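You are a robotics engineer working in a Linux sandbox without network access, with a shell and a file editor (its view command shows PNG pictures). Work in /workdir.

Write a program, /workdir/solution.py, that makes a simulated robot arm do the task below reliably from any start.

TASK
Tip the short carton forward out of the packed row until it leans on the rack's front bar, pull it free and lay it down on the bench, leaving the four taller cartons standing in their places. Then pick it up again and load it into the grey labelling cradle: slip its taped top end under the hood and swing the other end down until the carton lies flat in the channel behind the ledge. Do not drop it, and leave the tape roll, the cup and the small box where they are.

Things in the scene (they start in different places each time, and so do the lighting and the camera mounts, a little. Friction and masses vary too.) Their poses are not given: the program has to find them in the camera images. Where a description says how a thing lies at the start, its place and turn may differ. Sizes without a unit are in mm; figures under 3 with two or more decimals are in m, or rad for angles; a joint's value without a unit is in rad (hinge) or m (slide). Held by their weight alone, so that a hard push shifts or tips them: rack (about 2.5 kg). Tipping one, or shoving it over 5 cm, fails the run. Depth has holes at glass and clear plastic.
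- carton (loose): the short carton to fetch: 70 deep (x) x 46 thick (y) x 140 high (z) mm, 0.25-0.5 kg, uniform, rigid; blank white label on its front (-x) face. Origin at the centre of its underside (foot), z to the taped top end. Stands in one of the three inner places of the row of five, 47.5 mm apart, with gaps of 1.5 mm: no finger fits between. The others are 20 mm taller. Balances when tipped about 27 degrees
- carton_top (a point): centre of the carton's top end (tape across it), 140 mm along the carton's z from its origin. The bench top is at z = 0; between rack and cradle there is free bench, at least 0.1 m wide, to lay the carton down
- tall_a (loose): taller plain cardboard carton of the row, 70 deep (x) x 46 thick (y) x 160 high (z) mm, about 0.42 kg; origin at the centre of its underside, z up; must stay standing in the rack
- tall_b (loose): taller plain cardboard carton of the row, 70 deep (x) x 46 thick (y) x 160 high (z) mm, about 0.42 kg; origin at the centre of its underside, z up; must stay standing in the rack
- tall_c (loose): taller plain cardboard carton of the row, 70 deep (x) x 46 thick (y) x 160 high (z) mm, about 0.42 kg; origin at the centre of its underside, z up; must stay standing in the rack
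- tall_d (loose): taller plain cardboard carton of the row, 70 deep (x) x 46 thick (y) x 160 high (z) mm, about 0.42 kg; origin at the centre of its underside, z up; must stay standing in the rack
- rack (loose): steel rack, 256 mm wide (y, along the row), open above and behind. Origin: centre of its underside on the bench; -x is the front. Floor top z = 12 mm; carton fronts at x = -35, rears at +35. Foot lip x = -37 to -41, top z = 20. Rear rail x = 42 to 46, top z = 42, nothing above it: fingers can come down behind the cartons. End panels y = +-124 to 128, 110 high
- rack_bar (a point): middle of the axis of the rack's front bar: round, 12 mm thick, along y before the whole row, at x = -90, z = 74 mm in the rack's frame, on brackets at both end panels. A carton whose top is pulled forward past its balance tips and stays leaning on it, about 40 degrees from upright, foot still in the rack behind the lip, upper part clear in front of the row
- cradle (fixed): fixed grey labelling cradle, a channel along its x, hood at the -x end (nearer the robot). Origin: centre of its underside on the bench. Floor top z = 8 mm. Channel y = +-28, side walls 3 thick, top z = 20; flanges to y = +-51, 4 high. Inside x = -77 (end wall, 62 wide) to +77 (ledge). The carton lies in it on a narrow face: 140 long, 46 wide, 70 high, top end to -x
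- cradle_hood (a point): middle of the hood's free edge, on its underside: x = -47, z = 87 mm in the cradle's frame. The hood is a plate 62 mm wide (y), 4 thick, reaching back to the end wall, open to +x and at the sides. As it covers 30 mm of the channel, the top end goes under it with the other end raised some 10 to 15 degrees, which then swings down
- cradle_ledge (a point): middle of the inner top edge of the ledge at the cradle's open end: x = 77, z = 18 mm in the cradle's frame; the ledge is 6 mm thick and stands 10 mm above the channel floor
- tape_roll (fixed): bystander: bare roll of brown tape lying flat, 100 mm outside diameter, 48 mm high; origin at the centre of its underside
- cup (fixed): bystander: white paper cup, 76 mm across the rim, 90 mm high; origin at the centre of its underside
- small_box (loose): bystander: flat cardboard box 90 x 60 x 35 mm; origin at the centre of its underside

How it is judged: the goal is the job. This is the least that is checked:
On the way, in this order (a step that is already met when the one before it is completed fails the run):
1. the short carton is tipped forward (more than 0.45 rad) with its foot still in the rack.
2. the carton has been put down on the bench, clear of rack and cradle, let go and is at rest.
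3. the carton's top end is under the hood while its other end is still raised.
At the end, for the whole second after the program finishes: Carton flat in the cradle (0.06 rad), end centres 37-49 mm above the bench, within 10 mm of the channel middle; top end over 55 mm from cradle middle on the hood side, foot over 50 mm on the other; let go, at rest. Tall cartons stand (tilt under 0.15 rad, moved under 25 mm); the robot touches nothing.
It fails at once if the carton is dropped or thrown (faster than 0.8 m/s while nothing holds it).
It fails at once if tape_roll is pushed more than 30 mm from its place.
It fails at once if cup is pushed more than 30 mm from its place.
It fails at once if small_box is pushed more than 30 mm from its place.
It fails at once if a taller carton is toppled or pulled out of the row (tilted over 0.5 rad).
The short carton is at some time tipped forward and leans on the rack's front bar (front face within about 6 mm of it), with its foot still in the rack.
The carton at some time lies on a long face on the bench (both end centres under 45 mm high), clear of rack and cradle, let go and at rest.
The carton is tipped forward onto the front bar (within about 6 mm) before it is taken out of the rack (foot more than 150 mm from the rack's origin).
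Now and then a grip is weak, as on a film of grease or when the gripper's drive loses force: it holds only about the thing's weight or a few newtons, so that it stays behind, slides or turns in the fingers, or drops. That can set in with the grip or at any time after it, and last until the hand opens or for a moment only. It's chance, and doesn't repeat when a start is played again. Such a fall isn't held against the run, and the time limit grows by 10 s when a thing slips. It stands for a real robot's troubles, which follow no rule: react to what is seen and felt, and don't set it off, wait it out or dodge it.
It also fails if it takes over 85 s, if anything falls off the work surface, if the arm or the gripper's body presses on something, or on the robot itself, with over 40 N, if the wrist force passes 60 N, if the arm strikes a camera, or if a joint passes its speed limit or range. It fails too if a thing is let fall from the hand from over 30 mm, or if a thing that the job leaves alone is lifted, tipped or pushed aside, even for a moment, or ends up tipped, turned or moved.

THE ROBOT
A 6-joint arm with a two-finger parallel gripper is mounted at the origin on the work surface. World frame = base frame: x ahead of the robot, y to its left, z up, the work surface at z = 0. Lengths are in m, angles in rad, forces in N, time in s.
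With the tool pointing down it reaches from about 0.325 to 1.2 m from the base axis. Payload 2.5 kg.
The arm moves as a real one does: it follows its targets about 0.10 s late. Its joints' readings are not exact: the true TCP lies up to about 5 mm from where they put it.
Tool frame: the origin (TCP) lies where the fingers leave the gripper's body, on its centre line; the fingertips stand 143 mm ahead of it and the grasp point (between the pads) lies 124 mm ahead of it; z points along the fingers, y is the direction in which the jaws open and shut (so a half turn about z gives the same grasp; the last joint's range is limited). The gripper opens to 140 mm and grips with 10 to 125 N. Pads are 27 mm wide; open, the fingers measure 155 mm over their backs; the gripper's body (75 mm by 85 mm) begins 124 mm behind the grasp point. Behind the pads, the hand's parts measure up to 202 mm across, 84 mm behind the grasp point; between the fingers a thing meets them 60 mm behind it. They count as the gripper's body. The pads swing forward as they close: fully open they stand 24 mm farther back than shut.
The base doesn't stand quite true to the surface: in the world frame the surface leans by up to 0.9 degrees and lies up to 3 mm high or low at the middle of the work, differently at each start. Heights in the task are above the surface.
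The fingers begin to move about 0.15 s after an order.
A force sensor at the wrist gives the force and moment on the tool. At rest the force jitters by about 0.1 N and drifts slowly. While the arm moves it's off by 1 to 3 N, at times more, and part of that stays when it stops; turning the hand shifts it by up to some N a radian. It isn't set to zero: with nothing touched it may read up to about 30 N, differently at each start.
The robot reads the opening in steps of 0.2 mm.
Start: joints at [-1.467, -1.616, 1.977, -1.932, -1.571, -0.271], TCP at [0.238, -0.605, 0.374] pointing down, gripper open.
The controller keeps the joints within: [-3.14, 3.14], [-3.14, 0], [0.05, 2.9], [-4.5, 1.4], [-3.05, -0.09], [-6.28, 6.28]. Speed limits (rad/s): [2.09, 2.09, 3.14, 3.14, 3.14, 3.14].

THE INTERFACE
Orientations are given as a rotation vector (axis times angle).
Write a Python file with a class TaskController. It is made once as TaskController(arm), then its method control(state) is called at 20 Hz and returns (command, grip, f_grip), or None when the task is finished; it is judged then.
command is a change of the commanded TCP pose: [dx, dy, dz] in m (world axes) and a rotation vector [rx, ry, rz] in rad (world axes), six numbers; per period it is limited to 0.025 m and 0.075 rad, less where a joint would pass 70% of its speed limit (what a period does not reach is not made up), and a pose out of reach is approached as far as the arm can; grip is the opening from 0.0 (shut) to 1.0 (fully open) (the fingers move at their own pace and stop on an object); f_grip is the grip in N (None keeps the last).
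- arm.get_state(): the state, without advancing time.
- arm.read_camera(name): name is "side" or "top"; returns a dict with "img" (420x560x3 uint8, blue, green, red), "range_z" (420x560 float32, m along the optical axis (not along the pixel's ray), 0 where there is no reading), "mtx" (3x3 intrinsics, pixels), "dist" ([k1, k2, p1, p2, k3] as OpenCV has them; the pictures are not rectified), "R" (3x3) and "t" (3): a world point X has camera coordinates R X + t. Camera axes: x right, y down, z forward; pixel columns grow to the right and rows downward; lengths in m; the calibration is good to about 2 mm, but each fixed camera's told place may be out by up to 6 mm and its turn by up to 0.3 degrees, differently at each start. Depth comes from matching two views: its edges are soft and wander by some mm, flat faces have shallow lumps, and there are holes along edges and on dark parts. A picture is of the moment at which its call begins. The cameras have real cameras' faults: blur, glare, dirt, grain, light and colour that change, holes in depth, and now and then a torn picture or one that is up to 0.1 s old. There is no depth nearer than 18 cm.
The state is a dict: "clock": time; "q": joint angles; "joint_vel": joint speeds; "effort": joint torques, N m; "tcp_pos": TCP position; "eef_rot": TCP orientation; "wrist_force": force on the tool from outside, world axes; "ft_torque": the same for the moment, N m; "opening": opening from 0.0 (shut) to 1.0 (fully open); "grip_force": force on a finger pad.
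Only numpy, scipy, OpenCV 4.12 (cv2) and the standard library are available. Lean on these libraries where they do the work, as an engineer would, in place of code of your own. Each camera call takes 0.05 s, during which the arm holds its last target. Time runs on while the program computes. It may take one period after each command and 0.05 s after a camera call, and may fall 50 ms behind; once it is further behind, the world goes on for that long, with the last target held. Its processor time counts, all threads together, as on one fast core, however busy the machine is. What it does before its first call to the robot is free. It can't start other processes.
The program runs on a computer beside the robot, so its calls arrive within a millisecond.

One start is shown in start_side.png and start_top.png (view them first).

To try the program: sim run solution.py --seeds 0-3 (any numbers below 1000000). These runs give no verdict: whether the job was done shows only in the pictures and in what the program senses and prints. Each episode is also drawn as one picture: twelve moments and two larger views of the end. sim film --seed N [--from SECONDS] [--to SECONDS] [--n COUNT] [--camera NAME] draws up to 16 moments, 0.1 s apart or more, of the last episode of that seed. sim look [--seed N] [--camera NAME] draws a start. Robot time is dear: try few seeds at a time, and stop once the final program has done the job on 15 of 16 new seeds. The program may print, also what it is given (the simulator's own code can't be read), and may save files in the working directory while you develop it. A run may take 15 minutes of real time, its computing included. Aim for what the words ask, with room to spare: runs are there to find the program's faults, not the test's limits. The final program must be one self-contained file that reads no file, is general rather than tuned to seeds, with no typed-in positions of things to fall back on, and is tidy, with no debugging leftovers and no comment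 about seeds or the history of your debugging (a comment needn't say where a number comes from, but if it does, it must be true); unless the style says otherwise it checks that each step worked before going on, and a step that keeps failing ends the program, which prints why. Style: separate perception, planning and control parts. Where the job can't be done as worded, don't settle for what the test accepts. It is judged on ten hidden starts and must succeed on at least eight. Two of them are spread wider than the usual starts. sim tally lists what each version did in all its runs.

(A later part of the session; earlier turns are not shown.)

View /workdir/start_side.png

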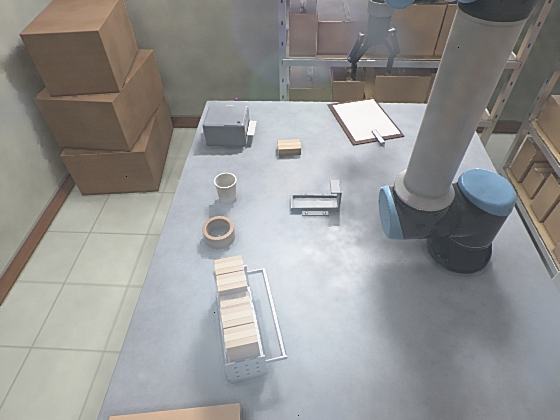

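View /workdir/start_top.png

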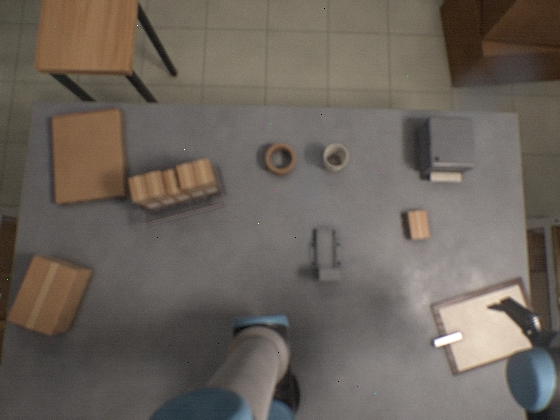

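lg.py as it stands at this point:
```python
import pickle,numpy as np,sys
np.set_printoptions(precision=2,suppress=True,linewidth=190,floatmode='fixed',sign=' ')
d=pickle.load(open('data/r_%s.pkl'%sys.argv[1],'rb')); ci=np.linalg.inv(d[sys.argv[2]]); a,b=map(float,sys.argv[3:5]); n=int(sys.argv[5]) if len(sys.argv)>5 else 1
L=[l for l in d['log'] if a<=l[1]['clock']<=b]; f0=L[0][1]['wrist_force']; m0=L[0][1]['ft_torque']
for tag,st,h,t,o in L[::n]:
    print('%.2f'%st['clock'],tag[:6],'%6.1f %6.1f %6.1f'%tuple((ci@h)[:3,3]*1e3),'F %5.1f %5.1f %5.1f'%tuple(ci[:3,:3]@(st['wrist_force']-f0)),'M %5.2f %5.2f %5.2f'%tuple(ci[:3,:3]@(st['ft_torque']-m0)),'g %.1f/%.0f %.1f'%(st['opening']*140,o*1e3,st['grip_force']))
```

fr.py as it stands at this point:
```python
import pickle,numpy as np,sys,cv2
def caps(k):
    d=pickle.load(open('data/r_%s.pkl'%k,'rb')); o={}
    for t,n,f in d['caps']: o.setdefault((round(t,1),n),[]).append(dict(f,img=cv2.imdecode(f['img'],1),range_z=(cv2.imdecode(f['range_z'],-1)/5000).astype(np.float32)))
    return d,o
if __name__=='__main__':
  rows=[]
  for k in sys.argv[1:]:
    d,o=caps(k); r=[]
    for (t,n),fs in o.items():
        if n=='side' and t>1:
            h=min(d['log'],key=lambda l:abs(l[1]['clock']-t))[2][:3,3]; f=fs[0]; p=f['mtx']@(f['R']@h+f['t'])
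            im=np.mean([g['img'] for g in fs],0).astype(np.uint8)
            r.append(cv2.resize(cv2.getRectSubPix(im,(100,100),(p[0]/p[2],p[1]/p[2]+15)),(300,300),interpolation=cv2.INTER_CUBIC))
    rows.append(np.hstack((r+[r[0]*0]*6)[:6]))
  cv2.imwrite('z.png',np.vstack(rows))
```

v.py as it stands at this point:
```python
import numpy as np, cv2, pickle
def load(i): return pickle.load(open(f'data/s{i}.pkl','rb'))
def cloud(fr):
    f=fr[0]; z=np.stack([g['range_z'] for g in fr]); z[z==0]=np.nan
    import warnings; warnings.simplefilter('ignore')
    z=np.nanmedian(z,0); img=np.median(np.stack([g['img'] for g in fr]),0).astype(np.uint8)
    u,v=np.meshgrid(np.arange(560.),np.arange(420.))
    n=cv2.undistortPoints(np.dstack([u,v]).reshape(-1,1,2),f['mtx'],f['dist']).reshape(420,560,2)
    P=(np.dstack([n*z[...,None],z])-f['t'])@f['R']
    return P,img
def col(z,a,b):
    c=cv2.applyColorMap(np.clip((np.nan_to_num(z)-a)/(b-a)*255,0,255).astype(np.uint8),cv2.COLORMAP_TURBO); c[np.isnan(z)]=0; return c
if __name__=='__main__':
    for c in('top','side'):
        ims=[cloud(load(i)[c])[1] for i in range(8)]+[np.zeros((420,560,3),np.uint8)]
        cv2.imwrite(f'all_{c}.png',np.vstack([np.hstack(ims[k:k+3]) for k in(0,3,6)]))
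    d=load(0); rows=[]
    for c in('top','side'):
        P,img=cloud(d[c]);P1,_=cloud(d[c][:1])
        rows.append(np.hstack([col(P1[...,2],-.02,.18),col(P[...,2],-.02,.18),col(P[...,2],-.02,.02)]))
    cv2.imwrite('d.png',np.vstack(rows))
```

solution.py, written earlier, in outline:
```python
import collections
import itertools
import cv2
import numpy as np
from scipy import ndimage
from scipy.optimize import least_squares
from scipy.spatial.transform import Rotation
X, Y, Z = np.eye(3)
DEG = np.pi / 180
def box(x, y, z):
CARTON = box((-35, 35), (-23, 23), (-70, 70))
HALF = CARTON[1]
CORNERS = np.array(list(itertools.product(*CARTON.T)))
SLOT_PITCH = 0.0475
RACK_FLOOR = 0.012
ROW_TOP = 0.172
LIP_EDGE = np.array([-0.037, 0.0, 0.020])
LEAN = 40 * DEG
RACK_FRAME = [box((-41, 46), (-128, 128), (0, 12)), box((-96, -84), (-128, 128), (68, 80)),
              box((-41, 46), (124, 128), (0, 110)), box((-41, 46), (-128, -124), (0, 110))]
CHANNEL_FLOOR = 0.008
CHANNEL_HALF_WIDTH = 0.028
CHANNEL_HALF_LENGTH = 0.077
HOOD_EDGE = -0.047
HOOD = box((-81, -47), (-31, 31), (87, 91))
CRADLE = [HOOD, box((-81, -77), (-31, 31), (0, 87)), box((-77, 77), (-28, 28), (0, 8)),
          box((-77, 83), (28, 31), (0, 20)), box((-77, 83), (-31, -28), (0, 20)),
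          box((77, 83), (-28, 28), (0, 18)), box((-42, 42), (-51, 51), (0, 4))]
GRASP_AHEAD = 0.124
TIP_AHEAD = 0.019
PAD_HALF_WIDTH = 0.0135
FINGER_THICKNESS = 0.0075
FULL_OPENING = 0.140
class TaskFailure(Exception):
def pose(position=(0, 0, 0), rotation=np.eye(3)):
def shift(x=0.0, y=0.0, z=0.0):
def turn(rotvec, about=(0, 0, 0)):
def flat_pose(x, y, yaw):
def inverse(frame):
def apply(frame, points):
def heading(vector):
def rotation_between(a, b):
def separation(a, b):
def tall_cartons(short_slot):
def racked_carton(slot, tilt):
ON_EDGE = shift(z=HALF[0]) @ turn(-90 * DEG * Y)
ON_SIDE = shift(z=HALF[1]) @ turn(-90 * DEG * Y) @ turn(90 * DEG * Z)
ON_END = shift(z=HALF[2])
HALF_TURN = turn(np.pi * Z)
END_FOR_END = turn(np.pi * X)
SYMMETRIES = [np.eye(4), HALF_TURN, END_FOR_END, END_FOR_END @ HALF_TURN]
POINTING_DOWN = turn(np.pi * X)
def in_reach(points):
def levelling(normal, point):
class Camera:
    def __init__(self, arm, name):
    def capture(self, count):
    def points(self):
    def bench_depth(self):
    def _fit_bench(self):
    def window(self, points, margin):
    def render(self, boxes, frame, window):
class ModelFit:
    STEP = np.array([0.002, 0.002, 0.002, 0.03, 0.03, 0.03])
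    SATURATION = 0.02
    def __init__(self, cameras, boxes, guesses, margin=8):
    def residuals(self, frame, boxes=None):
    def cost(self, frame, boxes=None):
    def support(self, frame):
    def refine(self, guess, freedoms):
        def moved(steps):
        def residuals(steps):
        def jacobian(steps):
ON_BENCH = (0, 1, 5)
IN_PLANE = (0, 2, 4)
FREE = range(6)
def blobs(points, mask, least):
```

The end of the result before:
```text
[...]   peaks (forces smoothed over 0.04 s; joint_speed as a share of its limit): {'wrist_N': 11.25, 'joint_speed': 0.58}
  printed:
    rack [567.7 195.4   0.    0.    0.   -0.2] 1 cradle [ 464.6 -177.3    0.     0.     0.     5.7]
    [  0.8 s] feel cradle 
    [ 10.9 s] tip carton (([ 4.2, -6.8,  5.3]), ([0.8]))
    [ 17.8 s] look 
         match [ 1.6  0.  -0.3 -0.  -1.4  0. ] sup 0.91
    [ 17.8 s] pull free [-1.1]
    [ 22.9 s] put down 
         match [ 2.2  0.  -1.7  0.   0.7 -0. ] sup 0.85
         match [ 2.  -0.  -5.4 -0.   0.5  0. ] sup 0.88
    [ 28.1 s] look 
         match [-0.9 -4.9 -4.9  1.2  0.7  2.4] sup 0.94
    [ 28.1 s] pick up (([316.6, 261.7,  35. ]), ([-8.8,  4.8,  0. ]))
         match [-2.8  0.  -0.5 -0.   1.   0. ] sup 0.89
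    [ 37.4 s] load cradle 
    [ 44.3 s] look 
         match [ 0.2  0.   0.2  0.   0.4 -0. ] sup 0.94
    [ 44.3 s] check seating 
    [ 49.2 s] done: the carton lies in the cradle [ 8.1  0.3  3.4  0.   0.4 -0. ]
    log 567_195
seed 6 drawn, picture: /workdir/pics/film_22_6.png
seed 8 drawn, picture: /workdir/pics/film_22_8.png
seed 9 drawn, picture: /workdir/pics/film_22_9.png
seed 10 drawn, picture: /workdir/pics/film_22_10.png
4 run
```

```bash
cd /workdir; python3 lg.py 546_186 cradle 37.9 39.1 1;echo; python3 lg.py 647_141 cradle 32.5 37.2 2; echo;  python3 lg.py 647_141 cradle 55.5 58.2 2; python3 fr.py 546_186 647_141 660_80
cat > t4.py <<'E'
from solution import *
from fr import caps
import sys
np.set_printoptions(precision=0,suppress=True,linewidth=150)
class Arm:
    def __init__(s,k): s.d,s.o=caps(k); s.i=0; s.t=0
    def read_camera(s,n): s.i+=1; l=s.o[(s.t,n)]; return l[s.i%len(l)]
    def get_state(s): return s.d['log'][0][1]
if __name__=='__main__':
  ims=[]
  for k in sys.argv[1:]:
    a=Arm(k); c=TaskController(a); p=apply(inverse(c.cradle),c.planner.clutter)*1e3
    p=p[(abs(p[:,1])<70)&(p[:,0]>0)&(p[:,0]<200)]; print(k,len(p),p[np.argsort(p[:,0])[:8]].T,p[:,2].max() if len(p) else 0,c.planner.entry_tilt(c.cradle,inverse(MIDDLE_GRASP)))
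    w=c.scene.top.window(apply(c.cradle,[[.05,0,0]]),50); from v import col
    ims.append(np.vstack([cv2.resize(x,(500,500)) for x in(a.o[(0,'top')][0]['img'][w],col(c.scene.top.points()[w][...,2],-.01,.1))]))
  cv2.imwrite('d.png',np.hstack(ims))
E
python3 t4.py 546_186 647_141 660_80
```

View /workdir/z.png

View /workdir/d.png

```text
37.90 pick u   12.6   47.4  157.2 F   0.0   0.0   0.0 M  0.00  0.00  0.00 g 45.1/0 39.7
37.95 pick u   19.4   38.1  157.2 F  -1.9   0.4  -0.2 M -0.02  0.01 -0.00 g 45.1/0 39.7
38.00 pick u   25.5   29.7  157.2 F   0.0   1.6   1.2 M -0.04  0.01 -0.01 g 45.1/0 39.7
38.05 pick u   30.9   22.2  157.2 F  -1.3   0.9   1.4 M -0.06  0.03 -0.01 g 45.1/0 39.7
38.10 pick u   35.6   15.8  157.2 F  -0.3  -0.3   1.7 M -0.08  0.04 -0.02 g 45.1/0 39.7
38.15 pick u   39.6   10.4  157.2 F   0.9  -0.8   0.5 M -0.09  0.03 -0.01 g 45.1/0 39.7
38.20 pick u   42.7    6.1  157.2 F   0.5  -1.8  -0.6 M -0.10  0.04 -0.02 g 45.1/0 39.7
38.25 pick u   44.9    3.0  157.2 F  -0.9  -0.5   0.8 M -0.12  0.04 -0.02 g 45.1/0 39.7
38.30 pick u   46.2    1.2  157.2 F  -1.1  -0.4   0.9 M -0.08  0.06 -0.01 g 45.1/0 39.7
38.35 pick u   46.8    0.4  157.1 F  -0.8   0.2   0.6 M -0.01  0.12 -0.00 g 45.1/0 39.7
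38.40 pick u   47.0    0.1  157.1 F  -1.0   0.3   1.1 M  0.05  0.14  0.01 g 45.1/0 39.7
38.45 pick u   47.1    0.0  156.5 F  -1.3   0.4   1.6 M  0.07  0.12  0.01 g 45.1/0 39.7
38.50 pick u   47.3   -0.0  154.6 F  -0.6   1.2   1.6 M  0.06  0.10  0.02 g 45.1/0 39.7
38.55 pick u   47.4   -0.1  150.7 F   0.2   1.7   0.9 M  0.06  0.10  0.01 g 45.1/0 39.7
38.60 pick u   47.4   -0.1  145.1 F  -1.5   0.4   2.3 M  0.07  0.13  0.02 g 45.1/0 39.7
38.65 pick u   47.3   -0.0  138.2 F  -1.2   1.5   1.3 M  0.06  0.13  0.01 g 45.1/0 39.7
38.70 pick u   47.3    0.0  130.7 F  -1.7  -0.6  -0.1 M  0.07  0.15  0.02 g 45.1/0 39.7
38.75 pick u   47.2    0.0  122.9 F  -0.9   0.7   0.2 M  0.07  0.18  0.02 g 45.1/0 39.7
38.80 pick u   47.1    0.1  115.5 F -20.1  -1.4  20.0 M  0.11  4.12  0.24 g 45.1/0 41.7
38.85 pick u   47.0   -0.2  109.9 F -13.5  -1.3  12.3 M -0.00  2.65  0.10 g 45.1/0 42.4
38.90 pick u   46.3    0.1  109.9 F  -1.2  -1.0  -3.7 M  0.02  0.48  0.01 g 45.1/0 41.0
38.95 pick u   45.5    0.4  115.6 F  -2.3   0.7   2.4 M  0.17  0.27  0.03 g 45.1/0 41.1
39.00 pick u   45.9    0.0  121.1 F  -1.3  -0.3   3.3 M  0.03  0.01  0.01 g 45.1/0 41.1
39.05 pick u   46.0   -0.2  123.4 F  -1.2   0.4   2.0 M  0.05  0.10  0.02 g 45.1/0 41.1
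39.10 recove   45.8   -0.1  124.1 F  -1.0   0.4   1.0 M  0.07  0.17  0.02 g 45.1/0 41.1

32.51 pick u  -93.5  209.9   42.0 F   0.0   0.0   0.0 M  0.00  0.00  0.00 g 72.1/60 0.0
32.61 pick u  -93.5  209.9   42.0 F  -0.1  -0.2   0.1 M  0.00 -0.01 -0.01 g 66.2/54 0.0
32.71 pick u  -93.5  209.9   42.0 F  -0.0  -0.2  -0.1 M  0.00 -0.01  0.00 g 60.1/48 0.0
32.81 pick u  -93.5  209.9   42.0 F  -0.2  -0.2  -0.0 M -0.00 -0.01 -0.01 g 54.2/42 0.0
32.91 pick u  -93.5  209.9   42.0 F   1.0  -0.9  -0.1 M -0.28 -0.35  0.01 g 48.1/36 0.6
33.01 pick u  -93.1  209.7   42.3 F  -3.2   1.6   9.7 M  0.49  0.99 -0.02 g 45.1/0 39.2
33.11 pick u  -93.2  209.7   42.4 F   1.0  -0.9  -1.0 M -0.28 -0.49  0.01 g 45.1/0 39.6
33.21 pick u  -93.4  209.8   42.4 F   1.0  -1.1  -1.6 M -0.21 -0.33  0.00 g 45.5/0 18.2
33.31 pick u  -93.4  209.8   42.5 F   0.7  -0.9  -1.3 M -0.21 -0.34  0.00 g 45.5/0 16.8
33.41 pick u  -93.5  209.8   43.1 F   0.8  -1.1  -2.3 M -0.28 -0.37 -0.00 g 45.5/0 16.5
33.51 pick u  -93.6  210.0   48.8 F   0.5  -1.3  -2.3 M -0.27 -0.36 -0.00 g 45.5/0 14.2
33.61 pick u  -93.5  209.9   60.0 F  -0.5   1.4  -1.6 M -0.00 -0.02 -0.00 g 45.5/0 10.8
33.71 pick u  -93.4  209.8   72.2 F   0.1   0.3  -0.6 M  0.17  0.21 -0.01 g 45.1/0 16.1
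33.81 pick u  -93.4  209.8   80.2 F  -0.1  -0.3  -1.9 M -0.02 -0.03 -0.01 g 43.1/0 46.3
33.91 pick u  -93.7  210.0   84.7 F   0.6  -0.8  -4.5 M -0.02 -0.01 -0.00 g 43.1/0 46.3
34.01 pick u  -93.9  210.1   94.1 F  -0.3   0.3  -5.1 M -0.01 -0.01  0.00 g 43.1/0 46.3
34.11 pick u  -93.8  210.1  109.5 F   0.3  -0.3  -3.6 M -0.01 -0.01  0.00 g 43.1/0 46.3
34.21 pick u  -93.6  210.0  128.4 F   0.1  -1.2  -4.1 M -0.01 -0.01 -0.00 g 43.1/0 46.3
34.31 pick u  -93.5  209.9  147.9 F  -0.4  -0.6  -3.5 M -0.01 -0.01 -0.00 g 43.1/0 46.3
34.41 pick u  -93.4  209.8  165.1 F   0.7  -0.4  -2.5 M -0.02 -0.02 -0.01 g 43.1/0 46.3
34.51 pick u  -93.3  209.8  177.1 F  -0.5   0.6  -2.7 M -0.00 -0.01 -0.01 g 43.1/0 46.3
34.61 pick u  -93.3  209.8  181.7 F   0.1  -0.2  -3.1 M -0.02 -0.03 -0.00 g 43.1/0 46.3
34.71 pick u  -93.3  209.5  182.2 F  -0.0   1.1  -3.4 M  0.16  0.06  0.00 g 43.1/0 46.3
34.81 pick u  -91.0  206.1  182.1 F  -1.2   0.7  -3.7 M  0.19  0.11  0.00 g 43.1/0 46.3
34.91 pick u  -85.6  198.0  182.1 F  -1.0  -0.4  -3.8 M  0.11  0.20  0.02 g 43.1/0 46.3
35.01 pick u  -77.3  185.6  182.0 F  -1.1   0.5  -4.1 M -0.02  0.36  0.03 g 43.1/0 46.3
35.11 pick u  -66.9  169.7  182.0 F  -2.0   0.1  -3.0 M -0.14  0.56  0.04 g 43.1/0 46.3
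35.21 pick u  -54.7  151.1  181.9 F  -2.9   0.9  -3.1 M -0.26  0.81  0.04 g 43.1/0 46.3
35.31 pick u  -41.3  130.7  181.9 F   1.6   0.9  -1.7 M -0.37  1.07  0.05 g 43.1/0 46.3
35.41 pick u  -27.3  109.3  181.9 F   0.2   0.4  -4.9 M -0.44  1.36  0.04 g 43.1/0 46.3
35.51 pick u  -13.2   87.6  181.9 F  -1.0  -1.3  -4.9 M -0.48  1.64  0.03 g 43.1/0 46.3
35.61 pick u    0.4   66.7  181.9 F  -2.5  -0.7  -3.9 M -0.48  1.90  0.02 g 43.1/0 46.4
35.71 pick u   13.0   47.3  181.9 F   0.5   0.7  -3.7 M -0.46  2.15  0.00 g 43.1/0 46.4
35.81 pick u   24.0   30.2  181.8 F  -0.1  -0.4  -3.6 M -0.42  2.34 -0.01 g 43.1/0 46.4
35.91 pick u   33.0   16.3  181.9 F  -0.6  -0.0  -3.7 M -0.37  2.50 -0.03 g 43.1/0 46.4
36.01 pick u   39.3    6.6  181.7 F  -0.8  -0.4  -4.1 M -0.34  2.60 -0.05 g 43.1/0 46.4
36.11 pick u   42.5    1.5  181.7 F   1.2  -1.2  -4.2 M -0.29  2.66 -0.02 g 43.1/0 46.4
36.21 pick u   43.3    0.4  181.8 F  -0.1  -0.3  -4.0 M -0.19  2.69  0.06 g 43.1/0 46.4
36.31 pick u   43.5    0.2  181.8 F  -0.1   0.0  -3.3 M -0.16  2.64  0.08 g 43.1/0 46.4
36.41 pick u   43.6    0.1  179.6 F   0.3  -0.5  -2.2 M -0.16  2.49  0.10 g 43.1/0 46.4
36.51 pick u   43.7    0.0  171.1 F  -0.8  -0.9  -1.8 M -0.16  2.56  0.09 g 43.1/0 46.4
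36.61 pick u   43.7    0.0  157.8 F  -0.5  -0.1  -4.9 M -0.17  2.66  0.08 g 43.1/0 46.4
36.71 pick u   43.6    0.1  142.9 F   0.4  -0.4  -4.8 M -0.17  2.76  0.08 g 43.1/0 46.4
36.81 pick u   43.5    0.2  130.0 F  -6.2   1.8   3.2 M  0.04  2.03  0.34 g 43.1/0 47.3
36.91 pick u   43.5    0.4  123.4 F -18.9   5.7  12.2 M  1.23  2.71  1.55 g 43.3/0 49.9
37.01 pick u   42.2    0.9  128.6 F  -0.4  -0.9  -1.8 M -0.16  2.53  0.10 g 43.1/0 47.6
37.11 recove   41.9    0.9  130.8 F  -0.0  -0.2  -3.6 M -0.17  2.67  0.08 g 43.1/0 47.6

55.51 load c    6.7    0.3   66.5 F   0.0   0.0   0.0 M  0.00  0.00  0.00 g 44.9/0 43.6
55.61 load c    5.5    0.3   66.5 F  -0.0  -0.2  -0.3 M -0.00  0.01  0.00 g 44.9/0 43.6
55.71 load c    4.4    0.3   66.5 F  -0.1   0.5   0.2 M  0.00  0.01  0.00 g 44.9/0 43.6
55.81 load c    3.2    0.3   66.5 F   0.7   0.1  -0.5 M -0.00  0.01 -0.01 g 44.9/0 43.6
55.91 load c    2.0    0.3   66.5 F   0.3  -0.6   0.0 M -0.00  0.01  0.01 g 44.9/0 43.6
56.01 load c    0.8    0.3   66.5 F   0.5  -0.4   0.1 M -0.00  0.01  0.01 g 44.9/0 43.6
56.11 load c   -0.4    0.3   66.5 F   0.3  -0.2  -0.0 M  0.00  0.01  0.01 g 44.9/0 43.6
56.21 load c   -1.6    0.3   66.5 F   4.4   0.0  -1.1 M  0.02 -1.35  0.01 g 44.9/0 43.5
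56.31 load c   -0.4    0.4   66.5 F  -0.3  -0.2  -0.3 M  0.04  0.02  0.02 g 44.9/0 43.6
56.41 load c    1.8    0.5   66.3 F   0.2  -0.2  -0.1 M -0.00 -0.06  0.01 g 44.9/0 43.6
56.51 load c    2.1    0.5   66.2 F   0.1  -0.1  -0.3 M -0.00 -0.01  0.01 g 44.9/0 43.6
56.61 load c    2.1    0.5   66.2 F  -0.0  -0.2  -0.4 M  0.01  0.02  0.01 g 44.9/0 43.6
56.71 load c    2.1    0.4   66.3 F  -0.1  -0.3  -0.3 M -0.02  0.01  0.01 g 44.9/0 43.6
56.81 load c    2.0    0.3   65.9 F  -0.6  -0.0  -0.1 M -0.00 -0.01  0.01 g 44.9/0 43.6
56.91 load c    1.8    0.3   65.2 F   0.0   0.4  -0.3 M -0.00 -0.06  0.01 g 44.9/0 43.6
57.01 load c    1.6    0.3   64.1 F  -0.1   0.0   0.1 M  0.00 -0.13  0.01 g 44.9/0 43.6
57.11 load c    1.3    0.3   62.8 F  -0.1  -0.1   0.2 M  0.00 -0.21 -0.00 g 44.9/0 43.6
57.21 load c    0.9    0.3   61.3 F   0.3   0.1   0.1 M  0.01 -0.30  0.01 g 44.9/0 43.6
57.31 load c    0.5    0.2   59.8 F  -0.6   0.2  -0.2 M  0.00 -0.39  0.00 g 44.9/0 43.6
57.41 load c   -0.0    0.2   58.2 F   0.2  -1.0   0.1 M  0.01 -0.48  0.01 g 44.9/0 43.6
57.51 load c   -0.5    0.2   56.6 F   0.6   0.5   0.3 M  0.01 -0.57  0.01 g 44.9/0 43.6
57.61 load c   -1.0    0.2   55.3 F   0.7  -0.5  -0.4 M  0.01 -0.65  0.01 g 44.9/0 43.6
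57.71 load c   -1.4    0.2   54.1 F  -0.3   0.7   0.1 M  0.01 -0.71  0.00 g 44.9/0 43.6
57.81 load c   -1.6    0.2   53.4 F  -2.9   2.5   9.7 M  0.77 -0.22  0.11 g 44.9/0 44.5
57.91 load c   -1.6    0.2   54.2 F  -0.5   0.3   0.7 M -0.01 -0.71  0.00 g 44.9/0 43.6
58.01 load c   -2.2    0.9   55.1 F   0.1  -0.0   0.1 M  0.03 -0.71  0.00 g 44.9/0 43.6
58.11 recove   -2.3    0.9   55.2 F   0.1  -0.2  -0.2 M  0.00 -0.73 -0.00 g 44.9/0 43.6
546_186 379 [[131. 132. 132. 132. 132. 133. 133. 133.]
 [ 25.  22.  28.  16.  30.  32.  38.  18.]
 [ 51.  52.  47.  39.  42.  56.  67.  51.]] 75.72722434997559 0.20943951023931956
647_141 405 [[114. 115. 115. 115. 115. 115. 115. 115.]
 [-33. -24. -26. -27. -29. -26. -33. -22.]
 [ 15.  37.  20.  33.  16.  49.  42.  22.]] 75.57487487792969 0.7330382858376184
660_80 319 [[118. 118. 118. 118. 119. 119. 119. 119.]
 [-56. -53. -59. -51. -52. -49. -59. -51.]
 [ 49.  44.  48.  57.  26.  52.  28.  37.]] 72.76356220245361 0.7330382858376184
```

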